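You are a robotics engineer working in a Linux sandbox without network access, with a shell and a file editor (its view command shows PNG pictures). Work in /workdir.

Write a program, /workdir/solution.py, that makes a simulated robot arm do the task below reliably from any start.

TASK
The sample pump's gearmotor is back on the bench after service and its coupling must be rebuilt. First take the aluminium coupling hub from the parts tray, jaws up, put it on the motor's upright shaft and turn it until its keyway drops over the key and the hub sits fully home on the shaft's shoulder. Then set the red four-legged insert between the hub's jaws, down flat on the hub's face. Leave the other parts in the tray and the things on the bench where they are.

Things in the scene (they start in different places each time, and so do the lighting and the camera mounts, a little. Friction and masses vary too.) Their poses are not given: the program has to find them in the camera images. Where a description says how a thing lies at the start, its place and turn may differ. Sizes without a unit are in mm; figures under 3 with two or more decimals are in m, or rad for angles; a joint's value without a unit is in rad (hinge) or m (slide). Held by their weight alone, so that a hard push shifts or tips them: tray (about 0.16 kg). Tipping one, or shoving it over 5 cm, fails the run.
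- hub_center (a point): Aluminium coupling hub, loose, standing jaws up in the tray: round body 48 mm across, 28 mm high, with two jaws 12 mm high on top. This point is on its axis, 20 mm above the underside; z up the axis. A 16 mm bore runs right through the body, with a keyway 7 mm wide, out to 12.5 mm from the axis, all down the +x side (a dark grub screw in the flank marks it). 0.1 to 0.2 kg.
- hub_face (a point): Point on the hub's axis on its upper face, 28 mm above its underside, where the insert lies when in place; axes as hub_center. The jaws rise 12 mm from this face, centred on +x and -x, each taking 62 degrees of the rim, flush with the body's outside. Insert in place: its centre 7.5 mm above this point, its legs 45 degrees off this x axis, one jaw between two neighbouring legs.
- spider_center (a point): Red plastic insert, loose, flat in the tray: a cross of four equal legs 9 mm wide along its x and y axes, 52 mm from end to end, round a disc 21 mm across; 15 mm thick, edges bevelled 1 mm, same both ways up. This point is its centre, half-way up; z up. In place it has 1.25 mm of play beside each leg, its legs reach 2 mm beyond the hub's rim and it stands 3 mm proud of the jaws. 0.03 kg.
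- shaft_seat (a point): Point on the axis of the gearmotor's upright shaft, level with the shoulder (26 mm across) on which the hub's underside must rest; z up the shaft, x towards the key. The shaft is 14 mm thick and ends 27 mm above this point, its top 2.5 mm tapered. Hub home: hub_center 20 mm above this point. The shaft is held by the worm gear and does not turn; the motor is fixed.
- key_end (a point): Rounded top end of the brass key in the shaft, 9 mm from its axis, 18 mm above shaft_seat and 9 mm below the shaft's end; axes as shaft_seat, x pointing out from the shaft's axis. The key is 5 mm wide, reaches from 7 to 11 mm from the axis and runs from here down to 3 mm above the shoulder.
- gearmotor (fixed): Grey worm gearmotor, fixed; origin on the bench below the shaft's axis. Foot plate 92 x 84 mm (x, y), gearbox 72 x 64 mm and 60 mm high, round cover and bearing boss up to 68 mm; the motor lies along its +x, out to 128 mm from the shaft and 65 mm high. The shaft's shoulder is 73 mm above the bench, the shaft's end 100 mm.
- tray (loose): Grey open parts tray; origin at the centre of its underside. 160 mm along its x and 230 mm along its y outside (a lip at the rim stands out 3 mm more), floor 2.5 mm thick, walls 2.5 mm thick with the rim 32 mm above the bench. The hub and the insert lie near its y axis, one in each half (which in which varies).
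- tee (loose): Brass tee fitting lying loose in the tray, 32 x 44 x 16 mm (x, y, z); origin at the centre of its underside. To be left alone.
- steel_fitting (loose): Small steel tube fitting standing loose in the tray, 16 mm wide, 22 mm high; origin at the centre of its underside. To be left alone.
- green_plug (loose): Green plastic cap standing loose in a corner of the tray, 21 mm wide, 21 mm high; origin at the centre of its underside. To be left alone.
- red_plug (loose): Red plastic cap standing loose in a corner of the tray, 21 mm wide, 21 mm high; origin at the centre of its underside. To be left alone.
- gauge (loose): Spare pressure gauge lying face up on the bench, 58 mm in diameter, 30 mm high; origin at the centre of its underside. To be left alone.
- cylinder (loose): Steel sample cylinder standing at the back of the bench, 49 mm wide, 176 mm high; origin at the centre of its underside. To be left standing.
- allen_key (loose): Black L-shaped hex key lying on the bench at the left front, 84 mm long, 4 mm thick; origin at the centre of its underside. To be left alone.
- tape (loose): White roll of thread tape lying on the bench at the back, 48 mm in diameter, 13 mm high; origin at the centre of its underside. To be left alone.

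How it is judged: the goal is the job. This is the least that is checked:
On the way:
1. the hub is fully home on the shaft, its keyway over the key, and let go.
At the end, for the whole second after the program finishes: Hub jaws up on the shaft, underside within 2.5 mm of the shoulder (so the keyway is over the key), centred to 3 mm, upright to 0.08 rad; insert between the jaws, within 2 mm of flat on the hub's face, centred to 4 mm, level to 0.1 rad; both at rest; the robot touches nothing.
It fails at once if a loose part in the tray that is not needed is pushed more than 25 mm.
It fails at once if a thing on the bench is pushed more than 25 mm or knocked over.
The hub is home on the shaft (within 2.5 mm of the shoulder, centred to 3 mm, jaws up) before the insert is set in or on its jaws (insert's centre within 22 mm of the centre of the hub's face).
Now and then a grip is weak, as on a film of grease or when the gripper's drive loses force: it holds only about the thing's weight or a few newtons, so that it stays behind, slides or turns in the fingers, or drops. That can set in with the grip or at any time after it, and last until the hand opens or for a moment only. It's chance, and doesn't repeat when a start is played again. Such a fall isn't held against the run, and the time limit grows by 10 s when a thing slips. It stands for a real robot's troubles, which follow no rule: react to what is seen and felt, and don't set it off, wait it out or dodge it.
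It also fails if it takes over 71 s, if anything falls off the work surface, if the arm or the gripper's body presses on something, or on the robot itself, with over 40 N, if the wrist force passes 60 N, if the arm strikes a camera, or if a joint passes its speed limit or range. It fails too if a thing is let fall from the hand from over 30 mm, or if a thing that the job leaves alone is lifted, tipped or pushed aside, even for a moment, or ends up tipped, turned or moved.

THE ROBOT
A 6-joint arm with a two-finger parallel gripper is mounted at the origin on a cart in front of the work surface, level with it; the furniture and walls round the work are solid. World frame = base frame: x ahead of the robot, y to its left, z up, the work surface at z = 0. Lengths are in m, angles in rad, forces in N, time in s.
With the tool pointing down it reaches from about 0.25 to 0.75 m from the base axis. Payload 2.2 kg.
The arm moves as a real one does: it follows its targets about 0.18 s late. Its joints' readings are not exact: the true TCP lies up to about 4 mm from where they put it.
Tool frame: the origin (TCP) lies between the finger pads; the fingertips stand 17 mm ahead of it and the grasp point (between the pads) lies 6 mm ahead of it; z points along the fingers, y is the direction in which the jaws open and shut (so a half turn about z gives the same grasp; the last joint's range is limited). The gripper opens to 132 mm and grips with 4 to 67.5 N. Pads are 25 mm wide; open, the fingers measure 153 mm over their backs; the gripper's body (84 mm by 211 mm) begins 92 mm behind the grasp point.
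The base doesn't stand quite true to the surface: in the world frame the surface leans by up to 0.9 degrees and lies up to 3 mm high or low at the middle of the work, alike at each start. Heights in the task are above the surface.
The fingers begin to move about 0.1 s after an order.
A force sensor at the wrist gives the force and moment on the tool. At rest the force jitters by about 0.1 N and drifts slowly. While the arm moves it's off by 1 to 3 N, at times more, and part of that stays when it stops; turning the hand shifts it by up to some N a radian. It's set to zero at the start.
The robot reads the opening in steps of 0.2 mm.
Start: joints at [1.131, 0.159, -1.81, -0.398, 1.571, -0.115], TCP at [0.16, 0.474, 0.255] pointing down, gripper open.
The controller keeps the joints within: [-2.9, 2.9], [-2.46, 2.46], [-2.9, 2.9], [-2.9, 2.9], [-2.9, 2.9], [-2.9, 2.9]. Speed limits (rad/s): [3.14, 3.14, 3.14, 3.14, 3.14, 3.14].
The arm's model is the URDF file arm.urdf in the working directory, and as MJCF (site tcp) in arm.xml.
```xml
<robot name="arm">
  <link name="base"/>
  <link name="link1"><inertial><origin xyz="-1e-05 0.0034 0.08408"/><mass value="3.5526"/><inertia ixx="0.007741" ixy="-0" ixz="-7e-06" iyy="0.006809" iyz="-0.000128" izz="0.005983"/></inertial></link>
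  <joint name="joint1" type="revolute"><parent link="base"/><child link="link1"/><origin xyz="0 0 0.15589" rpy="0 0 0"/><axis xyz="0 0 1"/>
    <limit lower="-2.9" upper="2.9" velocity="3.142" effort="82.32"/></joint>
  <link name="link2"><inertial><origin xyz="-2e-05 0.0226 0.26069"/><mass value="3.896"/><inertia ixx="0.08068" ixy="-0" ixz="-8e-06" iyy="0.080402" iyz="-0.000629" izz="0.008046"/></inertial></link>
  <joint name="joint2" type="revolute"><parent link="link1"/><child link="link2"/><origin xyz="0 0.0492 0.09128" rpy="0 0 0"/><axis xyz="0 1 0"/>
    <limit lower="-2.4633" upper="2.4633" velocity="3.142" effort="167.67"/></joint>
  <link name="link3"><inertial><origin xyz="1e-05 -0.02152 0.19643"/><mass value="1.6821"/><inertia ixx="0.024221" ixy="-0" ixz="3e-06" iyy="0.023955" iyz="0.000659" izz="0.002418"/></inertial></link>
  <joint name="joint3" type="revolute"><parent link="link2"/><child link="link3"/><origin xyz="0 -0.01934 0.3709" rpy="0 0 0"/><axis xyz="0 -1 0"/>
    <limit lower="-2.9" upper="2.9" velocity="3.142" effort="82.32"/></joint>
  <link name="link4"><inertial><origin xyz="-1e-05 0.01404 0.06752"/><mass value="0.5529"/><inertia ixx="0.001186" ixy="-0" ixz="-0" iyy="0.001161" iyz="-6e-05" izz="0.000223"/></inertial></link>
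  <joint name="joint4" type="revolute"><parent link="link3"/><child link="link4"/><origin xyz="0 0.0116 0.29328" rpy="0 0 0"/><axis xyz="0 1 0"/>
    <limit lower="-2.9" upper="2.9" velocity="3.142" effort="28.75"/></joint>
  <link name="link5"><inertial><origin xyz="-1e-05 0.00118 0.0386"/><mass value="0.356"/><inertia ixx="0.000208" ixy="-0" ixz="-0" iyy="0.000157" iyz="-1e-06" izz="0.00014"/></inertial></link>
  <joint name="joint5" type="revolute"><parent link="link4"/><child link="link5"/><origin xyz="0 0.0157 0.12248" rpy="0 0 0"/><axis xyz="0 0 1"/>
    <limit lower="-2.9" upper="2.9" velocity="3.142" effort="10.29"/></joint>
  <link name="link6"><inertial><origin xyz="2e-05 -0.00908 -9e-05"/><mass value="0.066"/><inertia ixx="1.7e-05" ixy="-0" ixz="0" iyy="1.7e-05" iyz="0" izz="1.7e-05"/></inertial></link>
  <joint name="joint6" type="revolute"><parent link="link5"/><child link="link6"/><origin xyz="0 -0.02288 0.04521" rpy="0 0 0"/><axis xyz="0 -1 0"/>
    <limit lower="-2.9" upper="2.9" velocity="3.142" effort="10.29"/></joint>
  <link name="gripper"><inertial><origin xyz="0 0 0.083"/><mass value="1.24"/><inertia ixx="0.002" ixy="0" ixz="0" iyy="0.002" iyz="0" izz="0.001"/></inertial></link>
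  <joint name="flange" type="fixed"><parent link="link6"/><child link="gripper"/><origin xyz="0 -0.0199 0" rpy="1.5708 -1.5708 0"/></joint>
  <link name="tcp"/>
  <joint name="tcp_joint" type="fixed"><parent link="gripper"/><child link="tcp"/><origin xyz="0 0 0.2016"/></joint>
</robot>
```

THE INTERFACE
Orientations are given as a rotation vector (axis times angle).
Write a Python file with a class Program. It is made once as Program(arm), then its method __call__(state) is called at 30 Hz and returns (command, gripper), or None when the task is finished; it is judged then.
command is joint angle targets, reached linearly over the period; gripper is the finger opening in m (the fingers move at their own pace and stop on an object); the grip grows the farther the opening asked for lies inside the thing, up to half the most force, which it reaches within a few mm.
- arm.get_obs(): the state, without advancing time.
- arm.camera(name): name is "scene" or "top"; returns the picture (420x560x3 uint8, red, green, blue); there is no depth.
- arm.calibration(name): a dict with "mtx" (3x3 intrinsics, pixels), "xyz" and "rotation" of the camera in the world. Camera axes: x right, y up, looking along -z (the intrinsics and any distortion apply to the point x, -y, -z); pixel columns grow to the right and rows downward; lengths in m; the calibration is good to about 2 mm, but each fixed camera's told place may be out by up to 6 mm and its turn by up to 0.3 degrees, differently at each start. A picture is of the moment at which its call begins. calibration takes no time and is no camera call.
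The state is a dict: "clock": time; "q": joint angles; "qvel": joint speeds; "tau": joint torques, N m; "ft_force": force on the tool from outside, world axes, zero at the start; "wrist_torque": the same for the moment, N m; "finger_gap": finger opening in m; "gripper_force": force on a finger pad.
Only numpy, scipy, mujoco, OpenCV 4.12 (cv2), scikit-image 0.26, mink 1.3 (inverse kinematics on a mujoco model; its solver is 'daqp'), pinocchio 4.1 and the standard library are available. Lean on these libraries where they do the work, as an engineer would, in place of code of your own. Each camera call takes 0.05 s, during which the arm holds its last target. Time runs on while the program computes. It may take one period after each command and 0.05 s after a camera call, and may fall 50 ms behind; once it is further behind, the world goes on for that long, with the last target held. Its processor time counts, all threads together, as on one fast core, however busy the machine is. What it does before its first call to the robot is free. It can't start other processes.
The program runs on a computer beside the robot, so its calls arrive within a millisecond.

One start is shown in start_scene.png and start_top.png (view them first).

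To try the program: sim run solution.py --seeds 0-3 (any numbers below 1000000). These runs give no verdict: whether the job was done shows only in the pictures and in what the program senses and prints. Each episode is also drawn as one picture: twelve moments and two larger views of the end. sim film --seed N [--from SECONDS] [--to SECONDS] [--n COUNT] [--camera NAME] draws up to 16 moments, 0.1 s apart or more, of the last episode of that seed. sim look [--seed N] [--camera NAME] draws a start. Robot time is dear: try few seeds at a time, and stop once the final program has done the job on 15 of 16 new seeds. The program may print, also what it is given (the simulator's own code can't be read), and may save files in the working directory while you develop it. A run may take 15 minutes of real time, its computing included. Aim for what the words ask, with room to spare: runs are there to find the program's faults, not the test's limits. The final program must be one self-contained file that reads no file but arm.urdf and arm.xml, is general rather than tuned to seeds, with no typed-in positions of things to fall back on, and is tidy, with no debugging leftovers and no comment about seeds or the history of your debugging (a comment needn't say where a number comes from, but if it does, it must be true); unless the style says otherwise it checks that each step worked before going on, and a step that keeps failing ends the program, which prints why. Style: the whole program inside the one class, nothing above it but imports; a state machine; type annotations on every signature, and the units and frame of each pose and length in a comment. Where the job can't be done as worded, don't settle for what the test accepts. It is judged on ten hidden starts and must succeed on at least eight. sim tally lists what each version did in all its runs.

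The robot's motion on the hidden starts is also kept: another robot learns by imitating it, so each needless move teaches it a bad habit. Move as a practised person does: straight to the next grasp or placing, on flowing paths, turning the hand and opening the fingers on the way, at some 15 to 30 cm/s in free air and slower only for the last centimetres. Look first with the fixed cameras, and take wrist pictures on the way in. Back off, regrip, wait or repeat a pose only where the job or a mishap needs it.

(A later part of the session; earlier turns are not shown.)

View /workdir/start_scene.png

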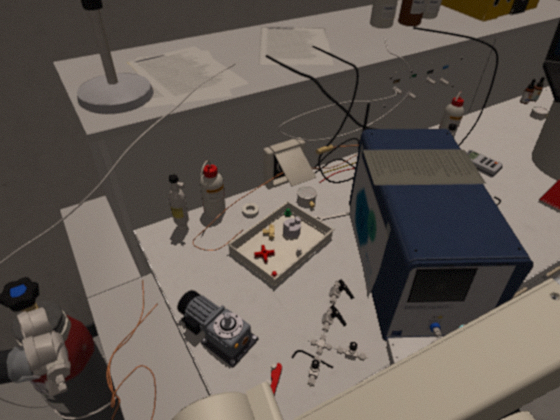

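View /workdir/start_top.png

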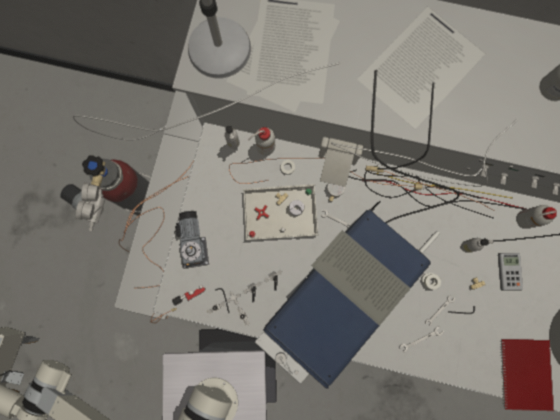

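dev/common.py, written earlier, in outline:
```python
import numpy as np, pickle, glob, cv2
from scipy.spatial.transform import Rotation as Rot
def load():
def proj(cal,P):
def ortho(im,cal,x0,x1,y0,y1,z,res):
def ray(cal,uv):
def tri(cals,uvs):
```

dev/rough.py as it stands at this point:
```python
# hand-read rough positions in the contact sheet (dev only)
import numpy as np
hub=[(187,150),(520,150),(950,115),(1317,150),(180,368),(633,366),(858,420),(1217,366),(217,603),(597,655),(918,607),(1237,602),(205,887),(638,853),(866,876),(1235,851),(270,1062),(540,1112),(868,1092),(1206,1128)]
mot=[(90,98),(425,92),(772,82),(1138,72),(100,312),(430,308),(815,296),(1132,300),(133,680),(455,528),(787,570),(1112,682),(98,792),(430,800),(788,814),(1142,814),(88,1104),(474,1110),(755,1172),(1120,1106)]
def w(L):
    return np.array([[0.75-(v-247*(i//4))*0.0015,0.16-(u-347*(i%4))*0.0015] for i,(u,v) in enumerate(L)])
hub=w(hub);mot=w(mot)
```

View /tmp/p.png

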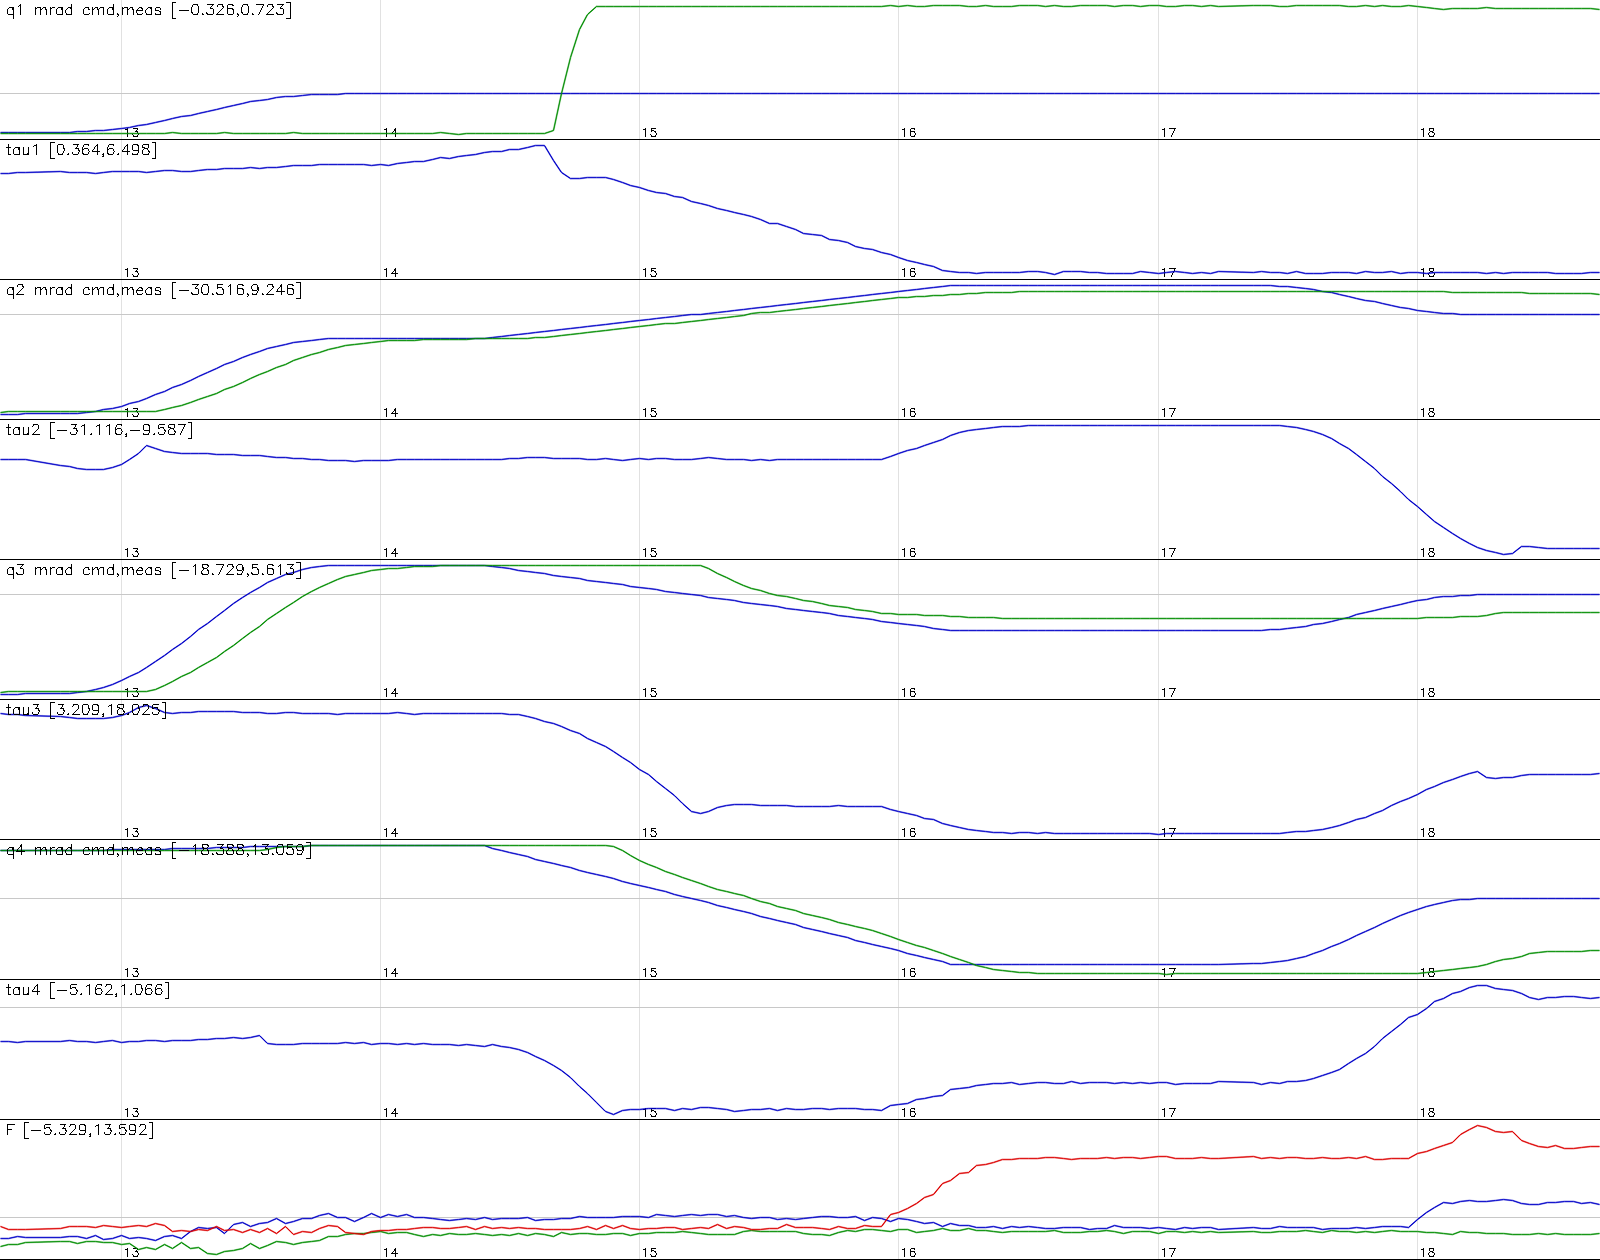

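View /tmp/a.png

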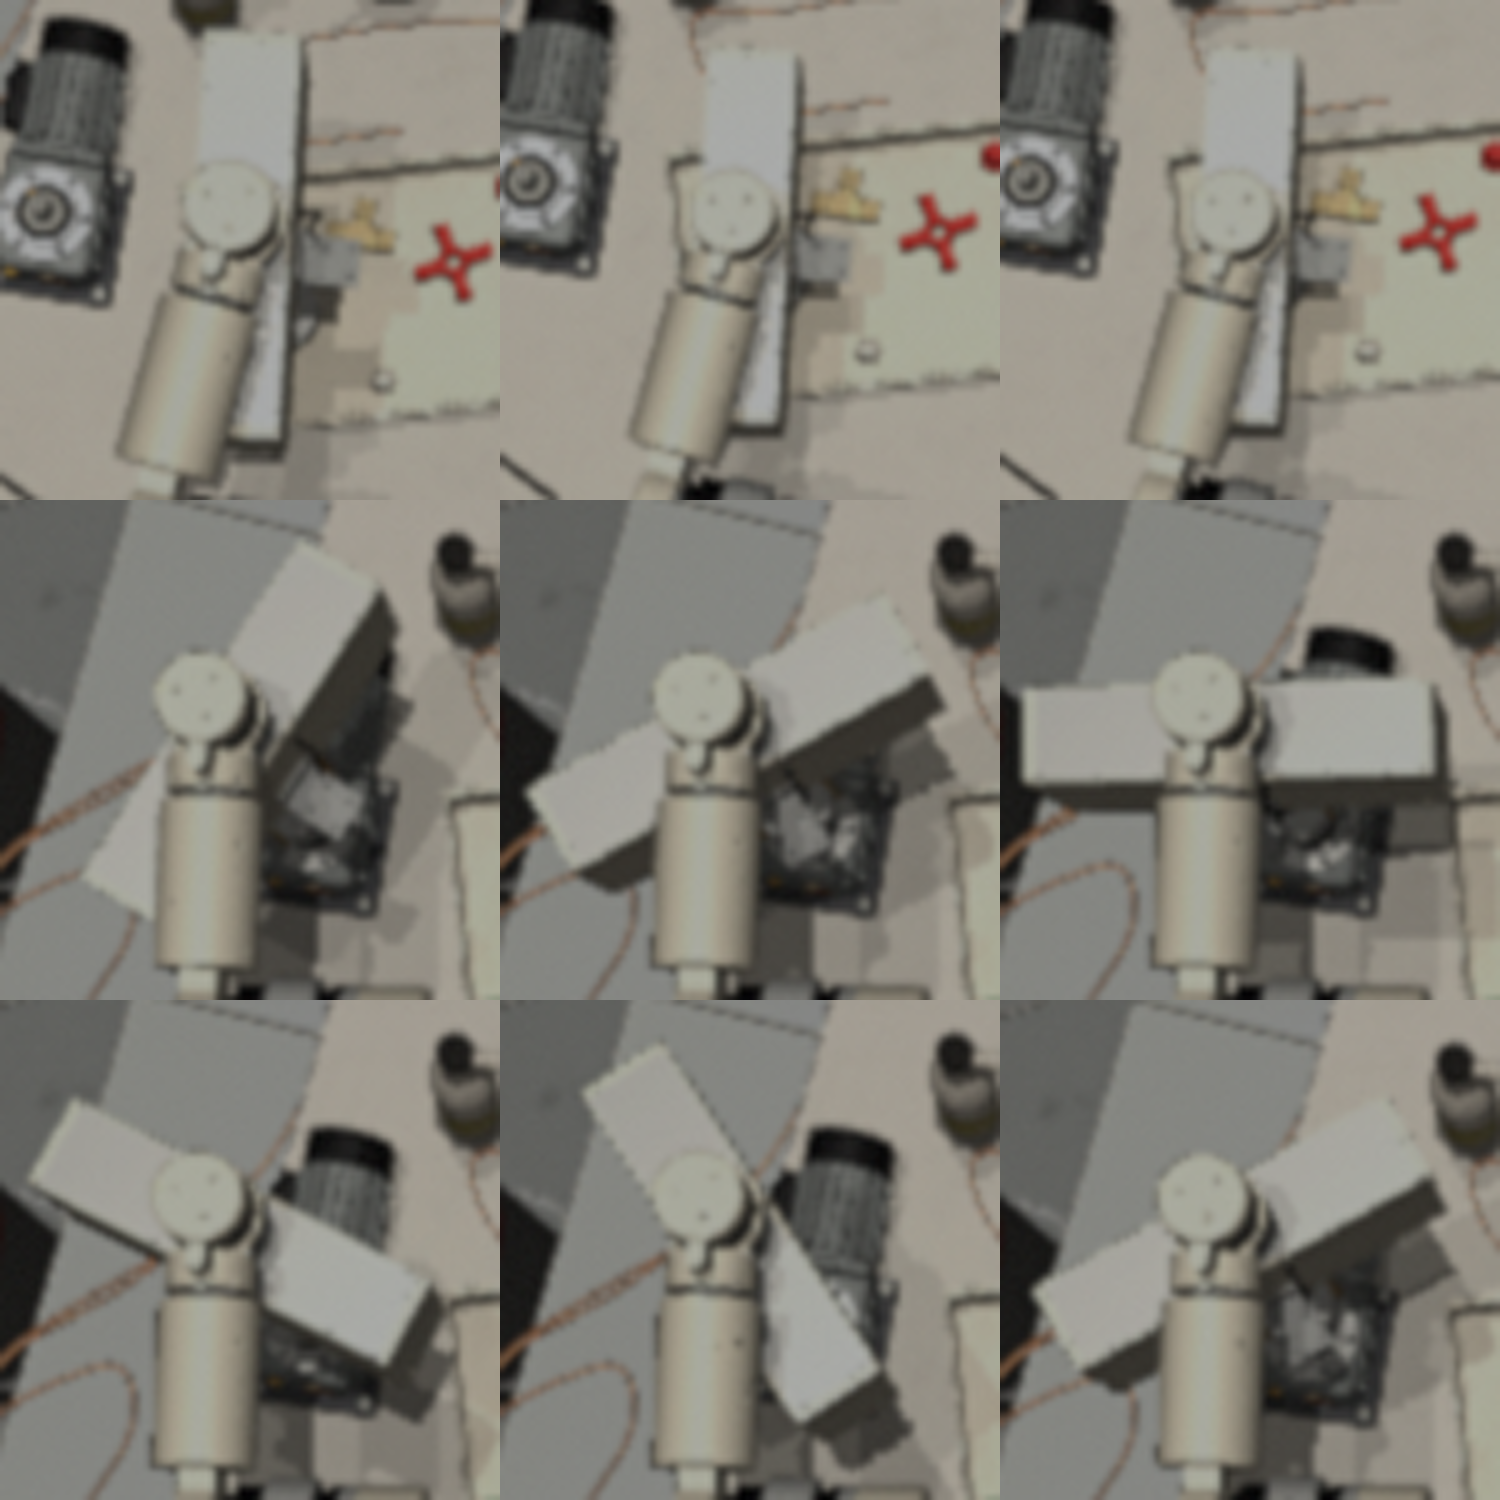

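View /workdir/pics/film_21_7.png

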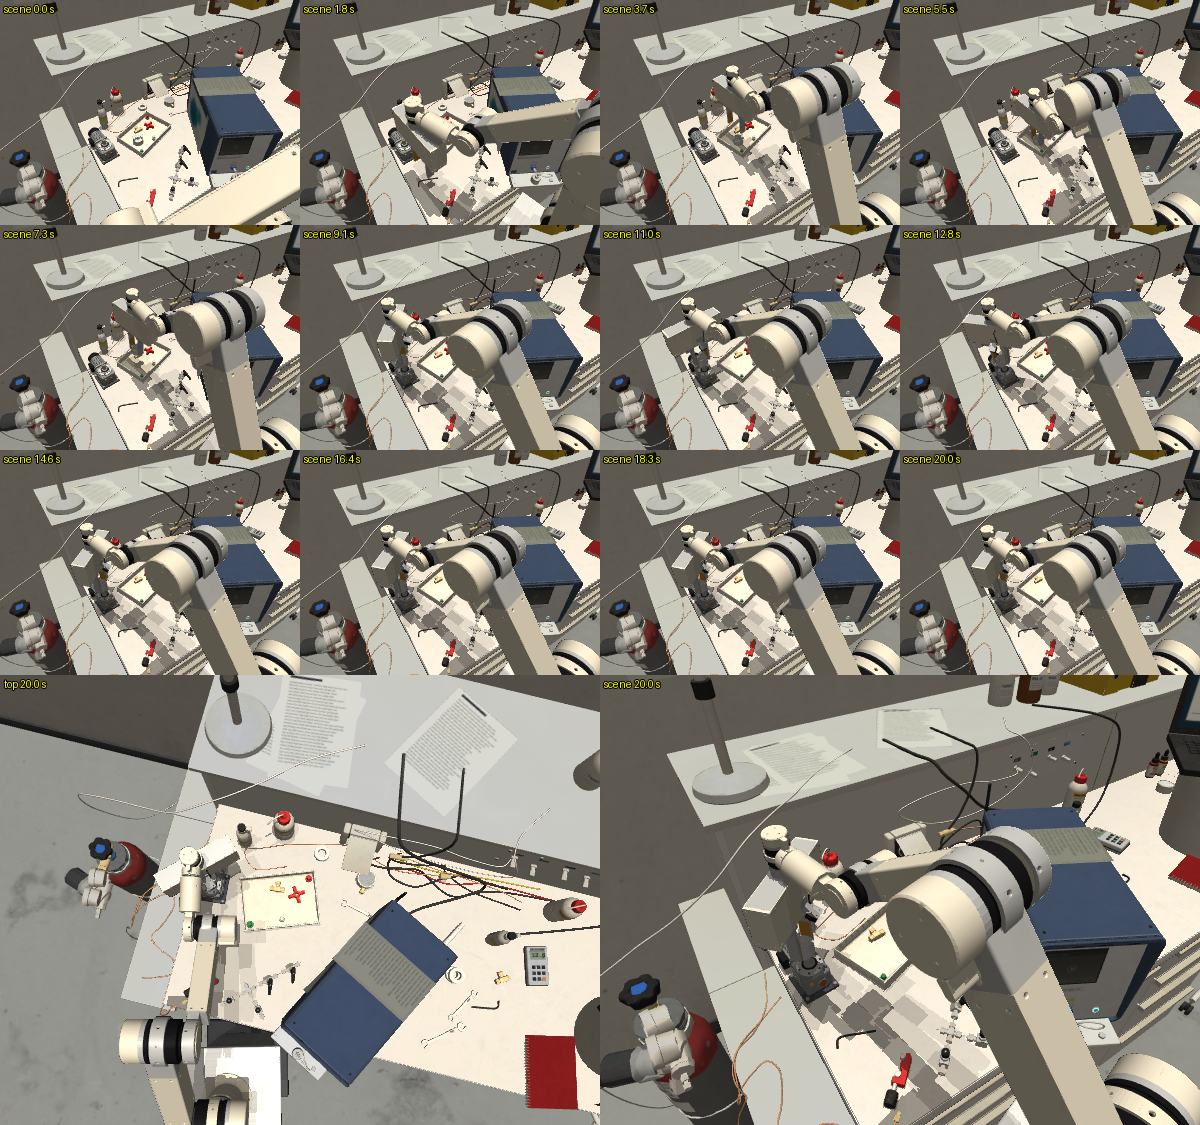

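```bash
cd /workdir; python - <<'E'
import sys; sys.path.insert(0,'dev')
from common import *
import mujoco
log,pics=pickle.load(open('data/ex1.pkl','rb'))
m=mujoco.MjModel.from_xml_path('arm.xml'); d=mujoco.MjData(m)
g=lambda k:np.array([l[k] for l in log])
t=g('clock'); G=[]
for l in log:
    d.qpos[:]=l['q']; d.qvel[:]=l['qvel']; mujoco.mj_forward(m,d); G.append(d.qfrc_bias.copy())
G=np.array(G); r=g('tau')-G
rows=[]
for j in range(6):
    qd=np.interp(t-0.2,t,g('qc')[:,j])
    rows.append((f'tau{j+1}-g',r[:,j])); rows.append((f'vel{j+1} clip, err',np.c_[np.clip(g('qvel')[:,j],-.05,.05)/5,np.clip(qd-g('q')[:,j],-.012,.012)]))
plot(t,rows,'/tmp/p.png',H=115,W=1800)
E
```

View /tmp/p.png

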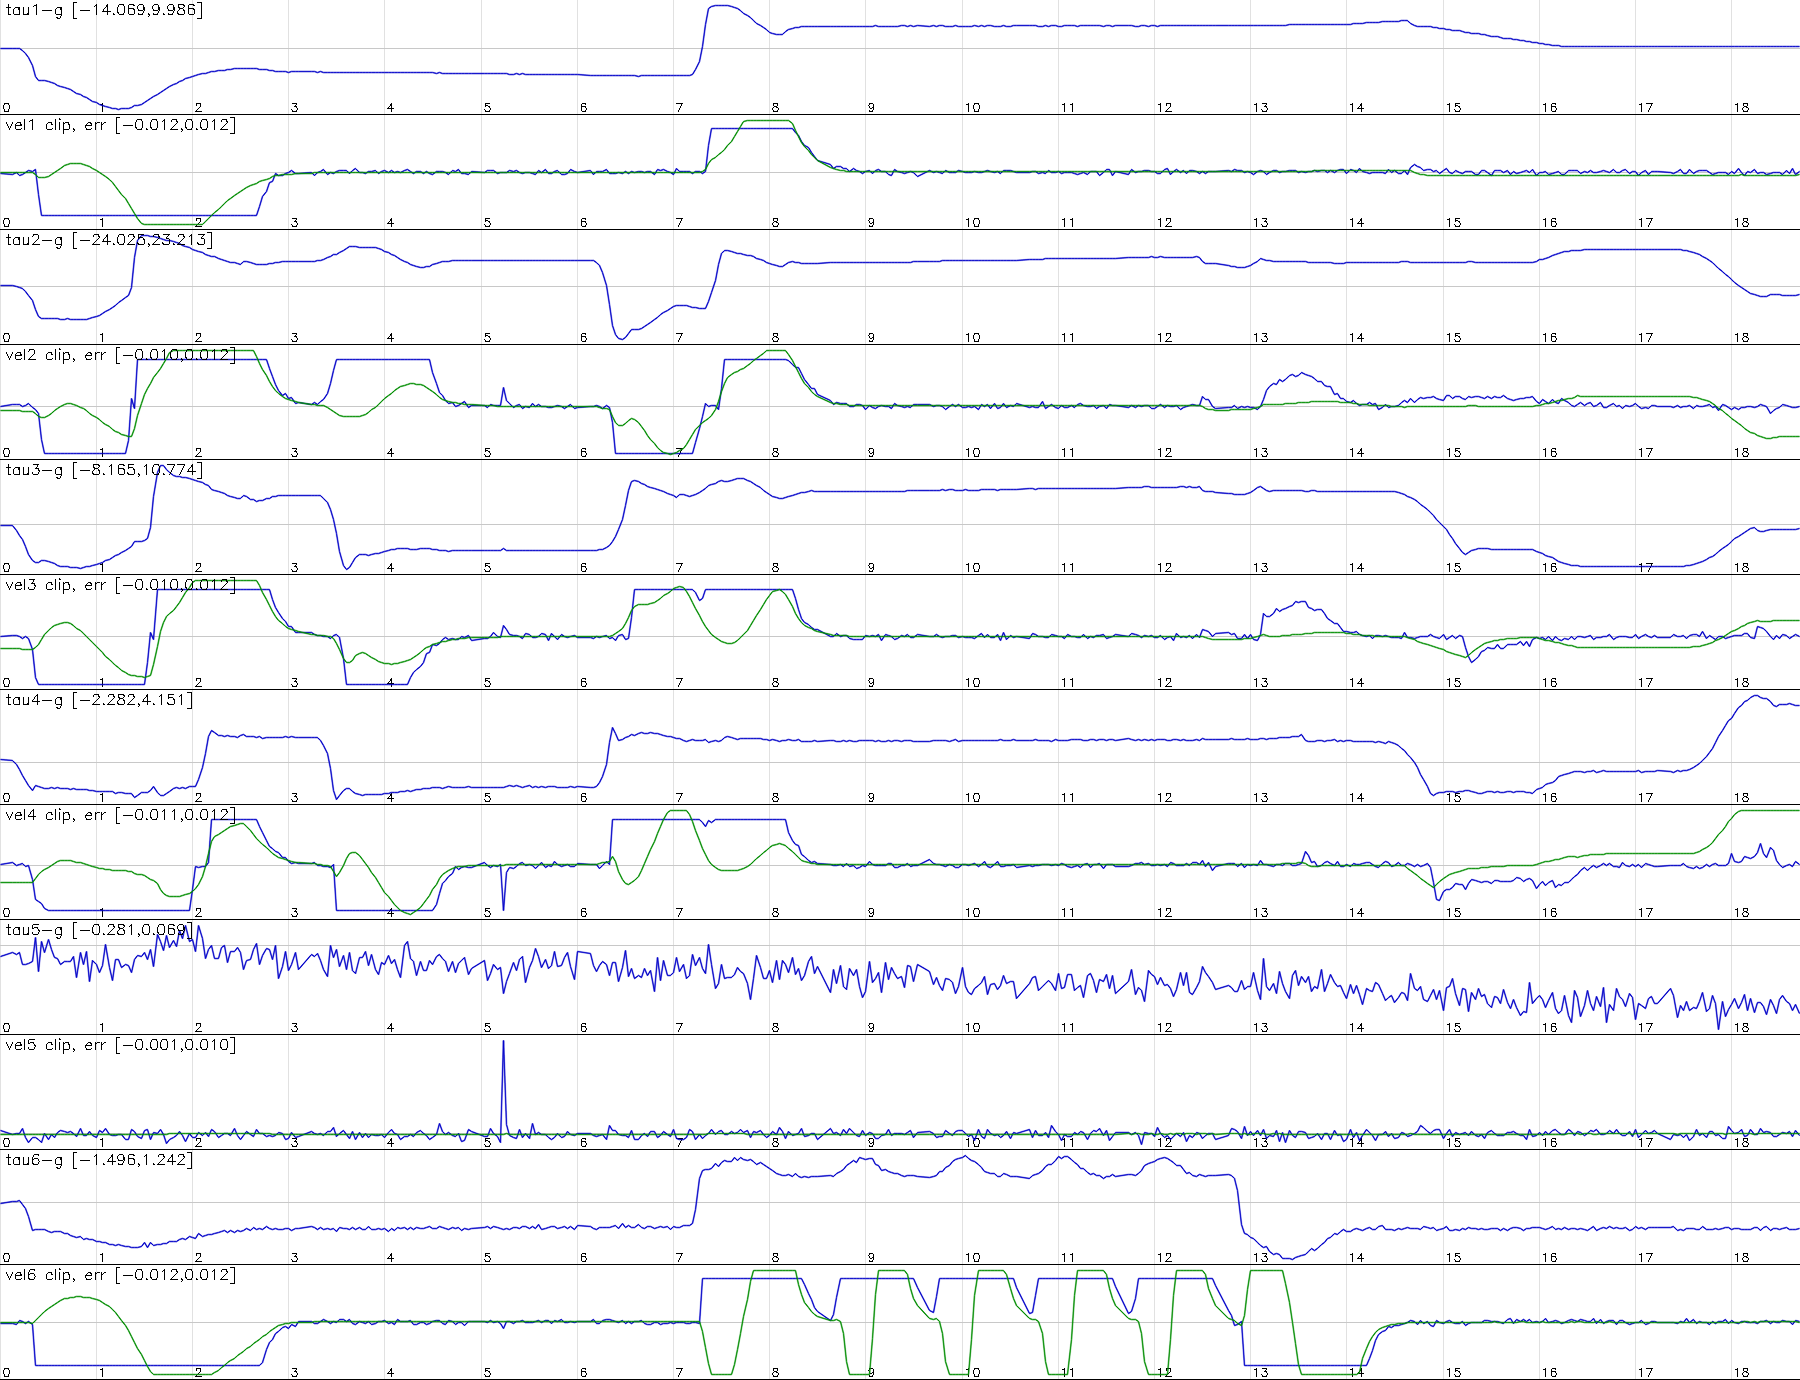

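```bash
cd /workdir; cat > dev/vis.py <<'E'
import numpy as np, cv2
from typing import NamedTuple
from scipy.spatial.transform import Rotation as Rot
class View(NamedTuple):
    image: np.ndarray
    P: np.ndarray
    eye: np.ndarray
def make_view(im,cal):
    R=np.diag([1.,-1,-1])@Rot.from_rotvec(cal['rotation']).as_matrix().T
    return View(np.asarray(im,np.float32),cal['mtx']@np.c_[R,-R@cal['xyz']],np.array(cal['xyz']))
def project(v,p):
    h=p@v.P[:,:3].T+v.P[:,3]; return h[...,:2]/h[...,2:]
def lift(v,uv,z):
    r=np.concatenate([uv,np.ones_like(uv[...,:1])],-1)@np.linalg.inv(v.P[:,:3]).T
    return v.eye+r*(z-v.eye[2])/r[...,2:]
def arc(r,a0=0,a1=360,n=24):
    a=np.radians(np.linspace(a0,a1,n,endpoint=a1-a0<360)); return r*np.c_[np.cos(a),np.sin(a)]
def rect(x0,x1,y0,y1): return np.array([[x0,y0],[x1,y0],[x1,y1],[x0,y1]],float)
def turn(p,a): c,s=np.cos(a),np.sin(a); return p@np.array([[c,s],[-s,c]])
def hub_model(ri=13.5,kind=0):
    bore=np.vstack([arc(8,26,334,12),[[12.5,-3.5],[12.5,3.5]]])[::-1]
    w=ri-8.13
    inner=[[ri,w],[ri,-w]] if kind==0 else arc(ri,-1,1,2)[::-1]
    if kind==1:
        a=45-np.degrees(np.arcsin(5.75/ri)); inner=arc(ri,-a,a,3)[::-1]
    jaw=np.vstack([arc(24,-31,31,6),inner])
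    screw=rect(23.5,24.3,-2.5,2.5)
    return [(0,11.5,[arc(24),bore],0),(11.5,16.5,[arc(24),bore],0),(11.5,16.5,[screw],1),(16.5,28,[arc(24),bore],0),(28,40,[jaw,-jaw],0)]
def insert_model():
    q=np.array([[9.5,-4.5],[26,-4.5],[26,4.5],[9.5,4.5],[7.4,7.4]])
    return [(0,15,[np.vstack([turn(q,k*np.pi/2) for k in range(4)])],0)]
def tray_model():
    return [(2.4,2.5,[rect(-77.5,77.5,-112.5,112.5)],1),(0,30,[rect(-80,80,-115,115),rect(-77.5,77.5,-112.5,112.5)[::-1]],0),(30,32,[rect(-83,83,-118,118),rect(-77.5,77.5,-112.5,112.5)[::-1]],0)]
SS=4
SEC=np.arange(12)*np.pi/6
SH=np.vstack([np.c_[np.zeros(12),np.ones(12),np.cos(SEC),np.sin(SEC)],[1,0,0,0]]).astype(np.float32)
def draw(v,model,pose,box,ss=SS,blur=0.75):
    u0,v0,w,h=box
    lab=np.zeros((h*ss,w*ss),np.uint8)
    for z0,z1,rings,mat in model:
        caps=[];walls=[]
        for ring in rings:
            xy=turn(ring*1e-3,pose[3])+pose[:2]
            lo,hi=[(((project(v,np.c_[xy,np.full(len(xy),pose[2]+z*1e-3)])-[u0,v0]+.5)*ss-.5)*16).round().astype(np.int32) for z in (z0,z1)]
            nx=np.roll(np.arange(len(xy)),-1); e=xy[nx]-xy; n=np.c_[e[:,1],-e[:,0]]
            to=v.eye[:2]-(xy+xy[nx])/2
            sec=np.round(np.arctan2(n[:,1],n[:,0])*6/np.pi).astype(int)%12
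            quads=np.stack([lo,lo[nx],hi[nx],hi],1); dist=np.hypot(*to.T)
            walls+=[(dist[i],quads[i],sec[i]) for i in np.flatnonzero((n*to).sum(1)>0)]
            caps.append(hi)
        for _,q,s in sorted(walls,key=lambda t:-t[0]): cv2.fillConvexPoly(lab,q,int(1+13*mat+s),8,4)
        cv2.fillPoly(lab,caps,13+13*mat,8,4)
    M=1+max(m[3] for m in model); out=[]
    lab4=cv2.merge([lab]*4)
    for m in range(M):
        lut=np.zeros((1,256,4),np.float32); lut[0,1+13*m:14+13*m]=SH
        f=cv2.resize(cv2.LUT(lab4,lut),(w,h),interpolation=cv2.INTER_AREA)
        out.append(cv2.GaussianBlur(f,(0,0),blur))
    return np.dstack(out)
def bounds(v,model,pose,margin):
    pts=np.vstack([np.c_[turn(r*1e-3,pose[3]),np.full(len(r),z*1e-3)] for z0,z1,rs,_ in model for r in rs for z in (z0,z1)])+pose[:3]
    uv=project(v,pts); lo=np.maximum(np.floor(uv.min(0))-margin,0).astype(int); hi=np.minimum(np.ceil(uv.max(0))+margin+1,v.image.shape[1::-1]).astype(int)
    return (*lo,*(hi-lo))
def tents(n,step):
    k=max(2,round(n/step)+1); return np.maximum(0,1-abs(np.linspace(0,k-1,n)[:,None]-np.arange(k))).astype(np.float32)
def cover(A): return (A[...,0::4]+A[...,1::4]).sum(-1)
class Patch:
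    def __init__(s,v,model,pose,step=9,margin=3,ss=SS,blur=.75,box=None):
        s.v,s.model,s.ss,s.blur=v,model,ss,blur
        s.box=u0,v0,w,h=box or bounds(v,model,pose,margin+1)
        s.mask=cv2.dilate((cover(draw(v,model,pose,s.box,ss))>.5).astype(np.uint8),cv2.getStructuringElement(cv2.MORPH_ELLIPSE,(2*margin+1,)*2))>0
        s.Y=v.image[v0:v0+h,u0:u0+w][s.mask].astype(float)
        s.B=np.einsum('ia,jb->ijab',tents(h,step),tents(w,step)).reshape(h,w,-1)[s.mask]
        s.w=np.ones(len(s.Y)); s.scale=0.08*np.median(v.image[v0:v0+h,u0:u0+w])
    def basis(s,pose):
        A=draw(s.v,s.model,pose,s.box,s.ss,s.blur); c=1-cover(A)[s.mask][:,None]
        return np.hstack([A[s.mask],c,c*s.B]).astype(float)
    def solve(s,A,n=2):
        K=A.shape[1]; ridge=np.full(K,1e-3); k=K-s.B.shape[1]; ridge[k:]=.1; ridge[2:k-1:4]=ridge[3:k-1:4]=.1
        w=s.w
        for _ in range(n):
            Aw=A*w[:,None]; H=np.linalg.solve(Aw.T@A+np.diag(ridge),Aw.T); C=H@s.Y; r=s.Y-A@C
            e=(r**2).mean(1)/s.scale**2; w=1/(1+e)
        return C,r,w,H,np.log1p(e).sum()
def fit(v,model,pose,free=(0,1,3),iters=6,**kw):
    pose=np.array(pose,float); p=Patch(v,model,pose,**kw); steps=np.array([.001,.001,.001,.05])
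    for it in range(iters):
        A=p.basis(pose); C,r,w,H,cost=p.solve(A); p.w=w
        J=[]
        for k in free:
            d=np.eye(4)[k]*steps[k]; g=(p.basis(pose+d)-p.basis(pose-d))@C/2
            J.append((g-A@(H@g))*np.sqrt(w)[:,None])
        J=np.array(J).reshape(len(free),-1).T
        x=np.linalg.lstsq(J,(r*np.sqrt(w)[:,None]).ravel())[0]
        pose[list(free)]+=np.clip(1.3*x,-3,3)*steps[list(free)]
        if abs(x).max()<.04: break
    A=p.basis(pose); C,r,w,H,cost=p.solve(A); p.pred=A@C; p.C=C; p.cost=cost; p.it=it
    return pose,p
def show(p,k=6):
    u0,v0,w,h=p.box; im=p.v.image[v0:v0+h,u0:u0+w].copy(); pr=im*0; pr[p.mask]=p.pred; d=im*0+128; d[p.mask]+=2*(p.Y-p.pred)
    g=255/np.percentile(im,99.5)
    return np.hstack([cv2.resize(np.clip(x,0,255).astype(np.uint8),(25*k,25*k),interpolation=cv2.INTER_CUBIC) for x in (im*g,pr*g,d)])
E
cat > dev/t_hub.py <<'E'
import sys,time; sys.path.insert(0,'dev')
from common import load
from vis import *
import rough,pickle
cv2.setNumThreads(1)
D=load(); T=[]; M=hub_model(); out=[]
for i,d in enumerate(D):
    t=time.time(); res=[]; ims=[]
    for n in ['scene','top']:
        v=make_view(np.mean(d[n],0),d[n+'_cal'])
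        p0=np.r_[rough.hub[i] if n=='scene' else res[0][0][:2],0.0,0 if n=='scene' else res[0][0][3]]
        if n=='top':
            best=None
            for dx in (-.008,-.004,0,.004,.008):
              for dy in (-.008,-.004,0,.004,.008):
                q=p0+[dx,dy,0,0]; P=Patch(v,M,p0,margin=6); c=P.solve(P.basis(q))[-1]
                if best is None or c<best[0]: best=c,q
            p0=best[1]
        else: p0,_=fit(v,[(0,28,[arc(24),arc(8)[::-1]],0)],p0,(0,1),margin=4)
        P=Patch(v,M,p0); ys=np.arange(24)*np.pi/12
        cs=np.array([P.solve(P.basis(np.r_[p0[:3],y]))[-1] for y in ys])
        p0[3]=ys[cs.argmin()]
        pose,P=fit(v,M,p0); alt=P.solve(P.basis(pose+[0,0,0,np.pi]))[-1]
        res.append((pose,P.cost,alt)); ims.append(show(P))
    out.append([r[0] for r in res])
    print(i,*[f'{np.degrees(r[0][3])%360:6.1f} {r[1]:5.1f} {r[2]-r[1]:5.1f} |' for r in res],((res[0][0]-res[1][0])[:2]*1e3).round(1),f'{time.time()-t:.2f}')
    T.append(np.hstack(ims))
pickle.dump(out,open('/tmp/hubs.pkl','wb'))
cv2.imwrite('/tmp/a.png',np.vstack([np.hstack(T[i:i+2]) for i in range(0,20,2)])[...,::-1])
E
OMP_NUM_THREADS=1 python dev/t_hub.py
```

View /tmp/a.png

```text
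0  209.0 117.2  39.2 |  207.2  35.8  13.4 | [5.1 3.1] 0.24
1   21.8 167.0  19.0 |   16.7  84.3  -1.3 | [ 8.  -7.9] 0.22
2   91.0 294.9  40.5 |   96.7 135.2  23.0 | [-9.6  6.3] 0.22
3  270.1 216.3  15.7 |   94.4 100.3  -0.9 | [-8.7 -4.2] 0.21
4  336.4 100.4  17.4 |  334.3  29.4  15.4 | [ 7.4 -3.6] 0.22
5  167.9 183.5  28.6 |  165.8  67.0  12.6 | [ 8.7 -2.2] 0.22
6  236.2 144.1  17.2 |  233.6  48.3  12.8 | [7.1 0.3] 0.22
7   59.1 130.1  35.2 |   56.6  34.8  17.0 | [-7.1 -0.1] 0.22
8    2.6 116.8  12.7 |  182.3  54.4  -5.4 | [ 9.3 -2.8] 0.23
9  136.3 150.4  25.9 |  132.6  73.8  10.3 | [-8.8 -0. ] 0.22
10  161.3  97.3  30.3 |  164.5  66.1  22.0 | [ 2.3 -2.7] 0.24
11  148.8 300.6  21.2 |  145.8 103.2  27.7 | [ 6.4 -0.5] 0.22
12   38.5 144.1  39.3 |   39.0  51.6   8.8 | [ 0.6 -8. ] 0.22
13   26.3 169.1  27.6 |   23.6  62.2   5.0 | [-5.8 -4.4] 0.22
14  208.7 181.0   5.7 |  207.1 116.7   0.1 | [ 5.3 -3.1] 0.21
15  192.6 164.6  36.2 |  192.2  47.0  14.9 | [-2.2 -6.2] 0.21
16  230.6 214.4  37.0 |  232.5  60.3  25.7 | [ 2.  11.1] 0.23
17  224.6 197.1  35.0 |   47.1  62.1 -21.3 | [11.9 -1.7] 0.23
18  234.9 161.5  17.4 |  237.8  47.7  14.3 | [-1.6 -8.1] 0.23
19   65.8 180.6  31.2 |   66.1  41.3   5.6 | [-5.6 -6.9] 0.24
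```

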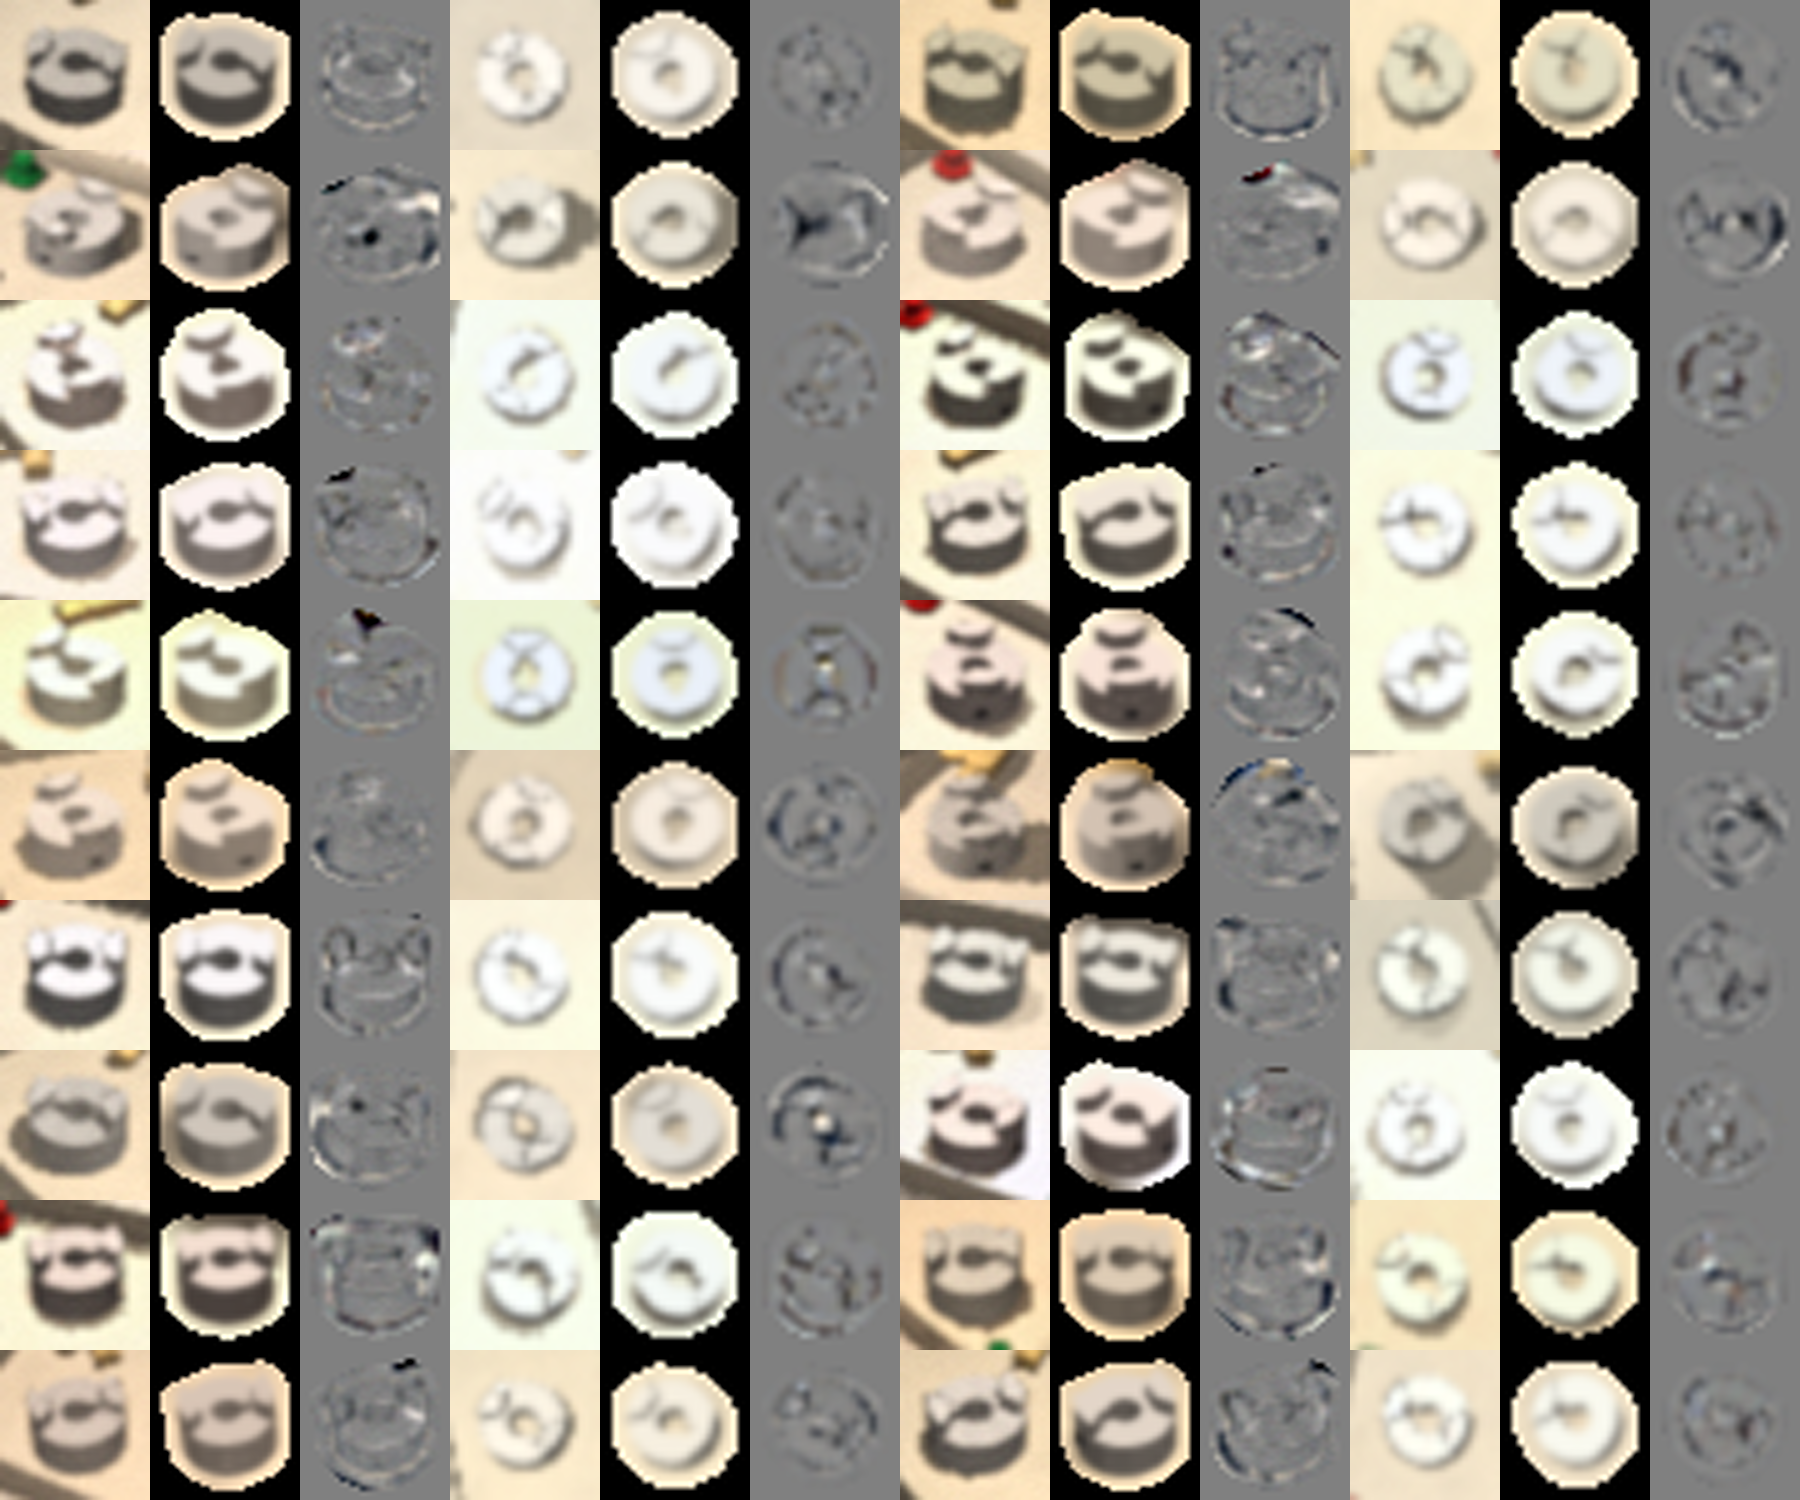

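```bash
cd /workdir; cat > dev/t_tune.py <<'E'
import sys,time; sys.path.insert(0,'dev')
from common import load
from vis import *
import pickle
cv2.setNumThreads(1)
D=load(); H=pickle.load(open('/tmp/hubs.pkl','rb'))
def hub(ri=13.5,kind=0,zs=14,rs=2.5,R=24,rb=8,hz=28,jz=40,base=0):
    bore=np.vstack([arc(rb,26,334,12),[[12.5,-3.5],[12.5,3.5]]])[::-1]
    w=ri-8.13
    inner=[[ri,w],[ri,-w]]
    if kind==1:
        a=45-np.degrees(np.arcsin(5.75/ri)); inner=arc(ri,-a,a,3)[::-1]
    jaw=np.vstack([arc(R,-31,31,6),inner])
    screw=rect(R-.5,R+.3,-rs,rs)
    return [(base,zs+rs,[arc(R),bore],0),(zs-rs,zs+rs,[screw],1),(zs+rs,hz,[arc(R),bore],0),(hz,jz,[jaw,-jaw],0)]
def tot(blur=.75,**k):
    M=hub(**k); o=[]
    for c,n in enumerate(['scene','top']):
        s=0
        for i in (0,4,5,6,7,9,10,12,15,17,18,19):
            d=D[i]; v=make_view(np.mean(d[n],0),d[n+'_cal']); p=H[i][c].copy(); p[3]=H[i][0][3]
            s+=fit(v,M,p,iters=3,blur=blur)[1].cost
        o.append(round(s))
    return o
print(tot())
for k,vs in dict(blur=(.55,.65,.85),ri=(12,13,14.5,15.5),zs=(10,12,16),rs=(2,3),R=(23.4,23.7),rb=(8.3,8.6),hz=(27,27.5),jz=(39,39.5,40.5),base=(.5,1)).items():
    print(k,[(v,tot(**{k:v})) for v in vs])
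print([tot(kind=1,ri=r) for r in (12,13,14,15)])
E
OMP_NUM_THREADS=1 python dev/t_tune.py
python - <<'E'
import sys; sys.path.insert(0,'dev')
from common import *
import rough
D=load(); T=[]
for i in (8,11,18,0,7,17):
    d=D[i]; c=d['scene_cal']['xyz']; P=np.r_[rough.mot[i],.02]; P=c+(P-c)*(c[2]-0.073)/(c[2]-0.02)
    im=np.mean(d['scene'],0); im=np.clip(im*255/np.percentile(im,97),0,255).astype(np.uint8)
    o=ortho(im,d['scene_cal'],P[0]-.05,P[0]+.05,P[1]-.05,P[1]+.05,.068,.0002)
    for k in range(0,501,50): cv2.line(o,(k,0),(k,8),(255,0,0)); cv2.line(o,(0,k),(8,k),(255,0,0))
    T.append(o[:500,:500])
cv2.imwrite('/tmp/a.png',np.vstack([np.hstack(T[i:i+3]) for i in (0,3)])[...,::-1])
E
```

View /tmp/a.png

```text
[1775, 600]
blur [(0.55, [2092, 718]), (0.65, [1839, 624]), (0.85, [1822, 614])]
ri [(12, [1841, 608]), (13, [1775, 593]), (14.5, [1818, 625]), (15.5, [1976, 645])]
zs [(10, [1766, 600]), (12, [1766, 600]), (16, [1763, 602])]
rs [(2, [1776, 586]), (3, [1765, 590])]
R [(23.4, [1832, 593]), (23.7, [1788, 587])]
rb [(8.3, [1762, 613]), (8.6, [1772, 619])]
hz [(27, [1745, 589]), (27.5, [1742, 596])]
jz [(39, [1798, 598]), (39.5, [1750, 596]), (40.5, [1804, 608])]
base [(0.5, [1731, 598]), (1, [1695, 599])]
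[[1869, 606], [1799, 604], [1756, 592], [1801, 624]]
```

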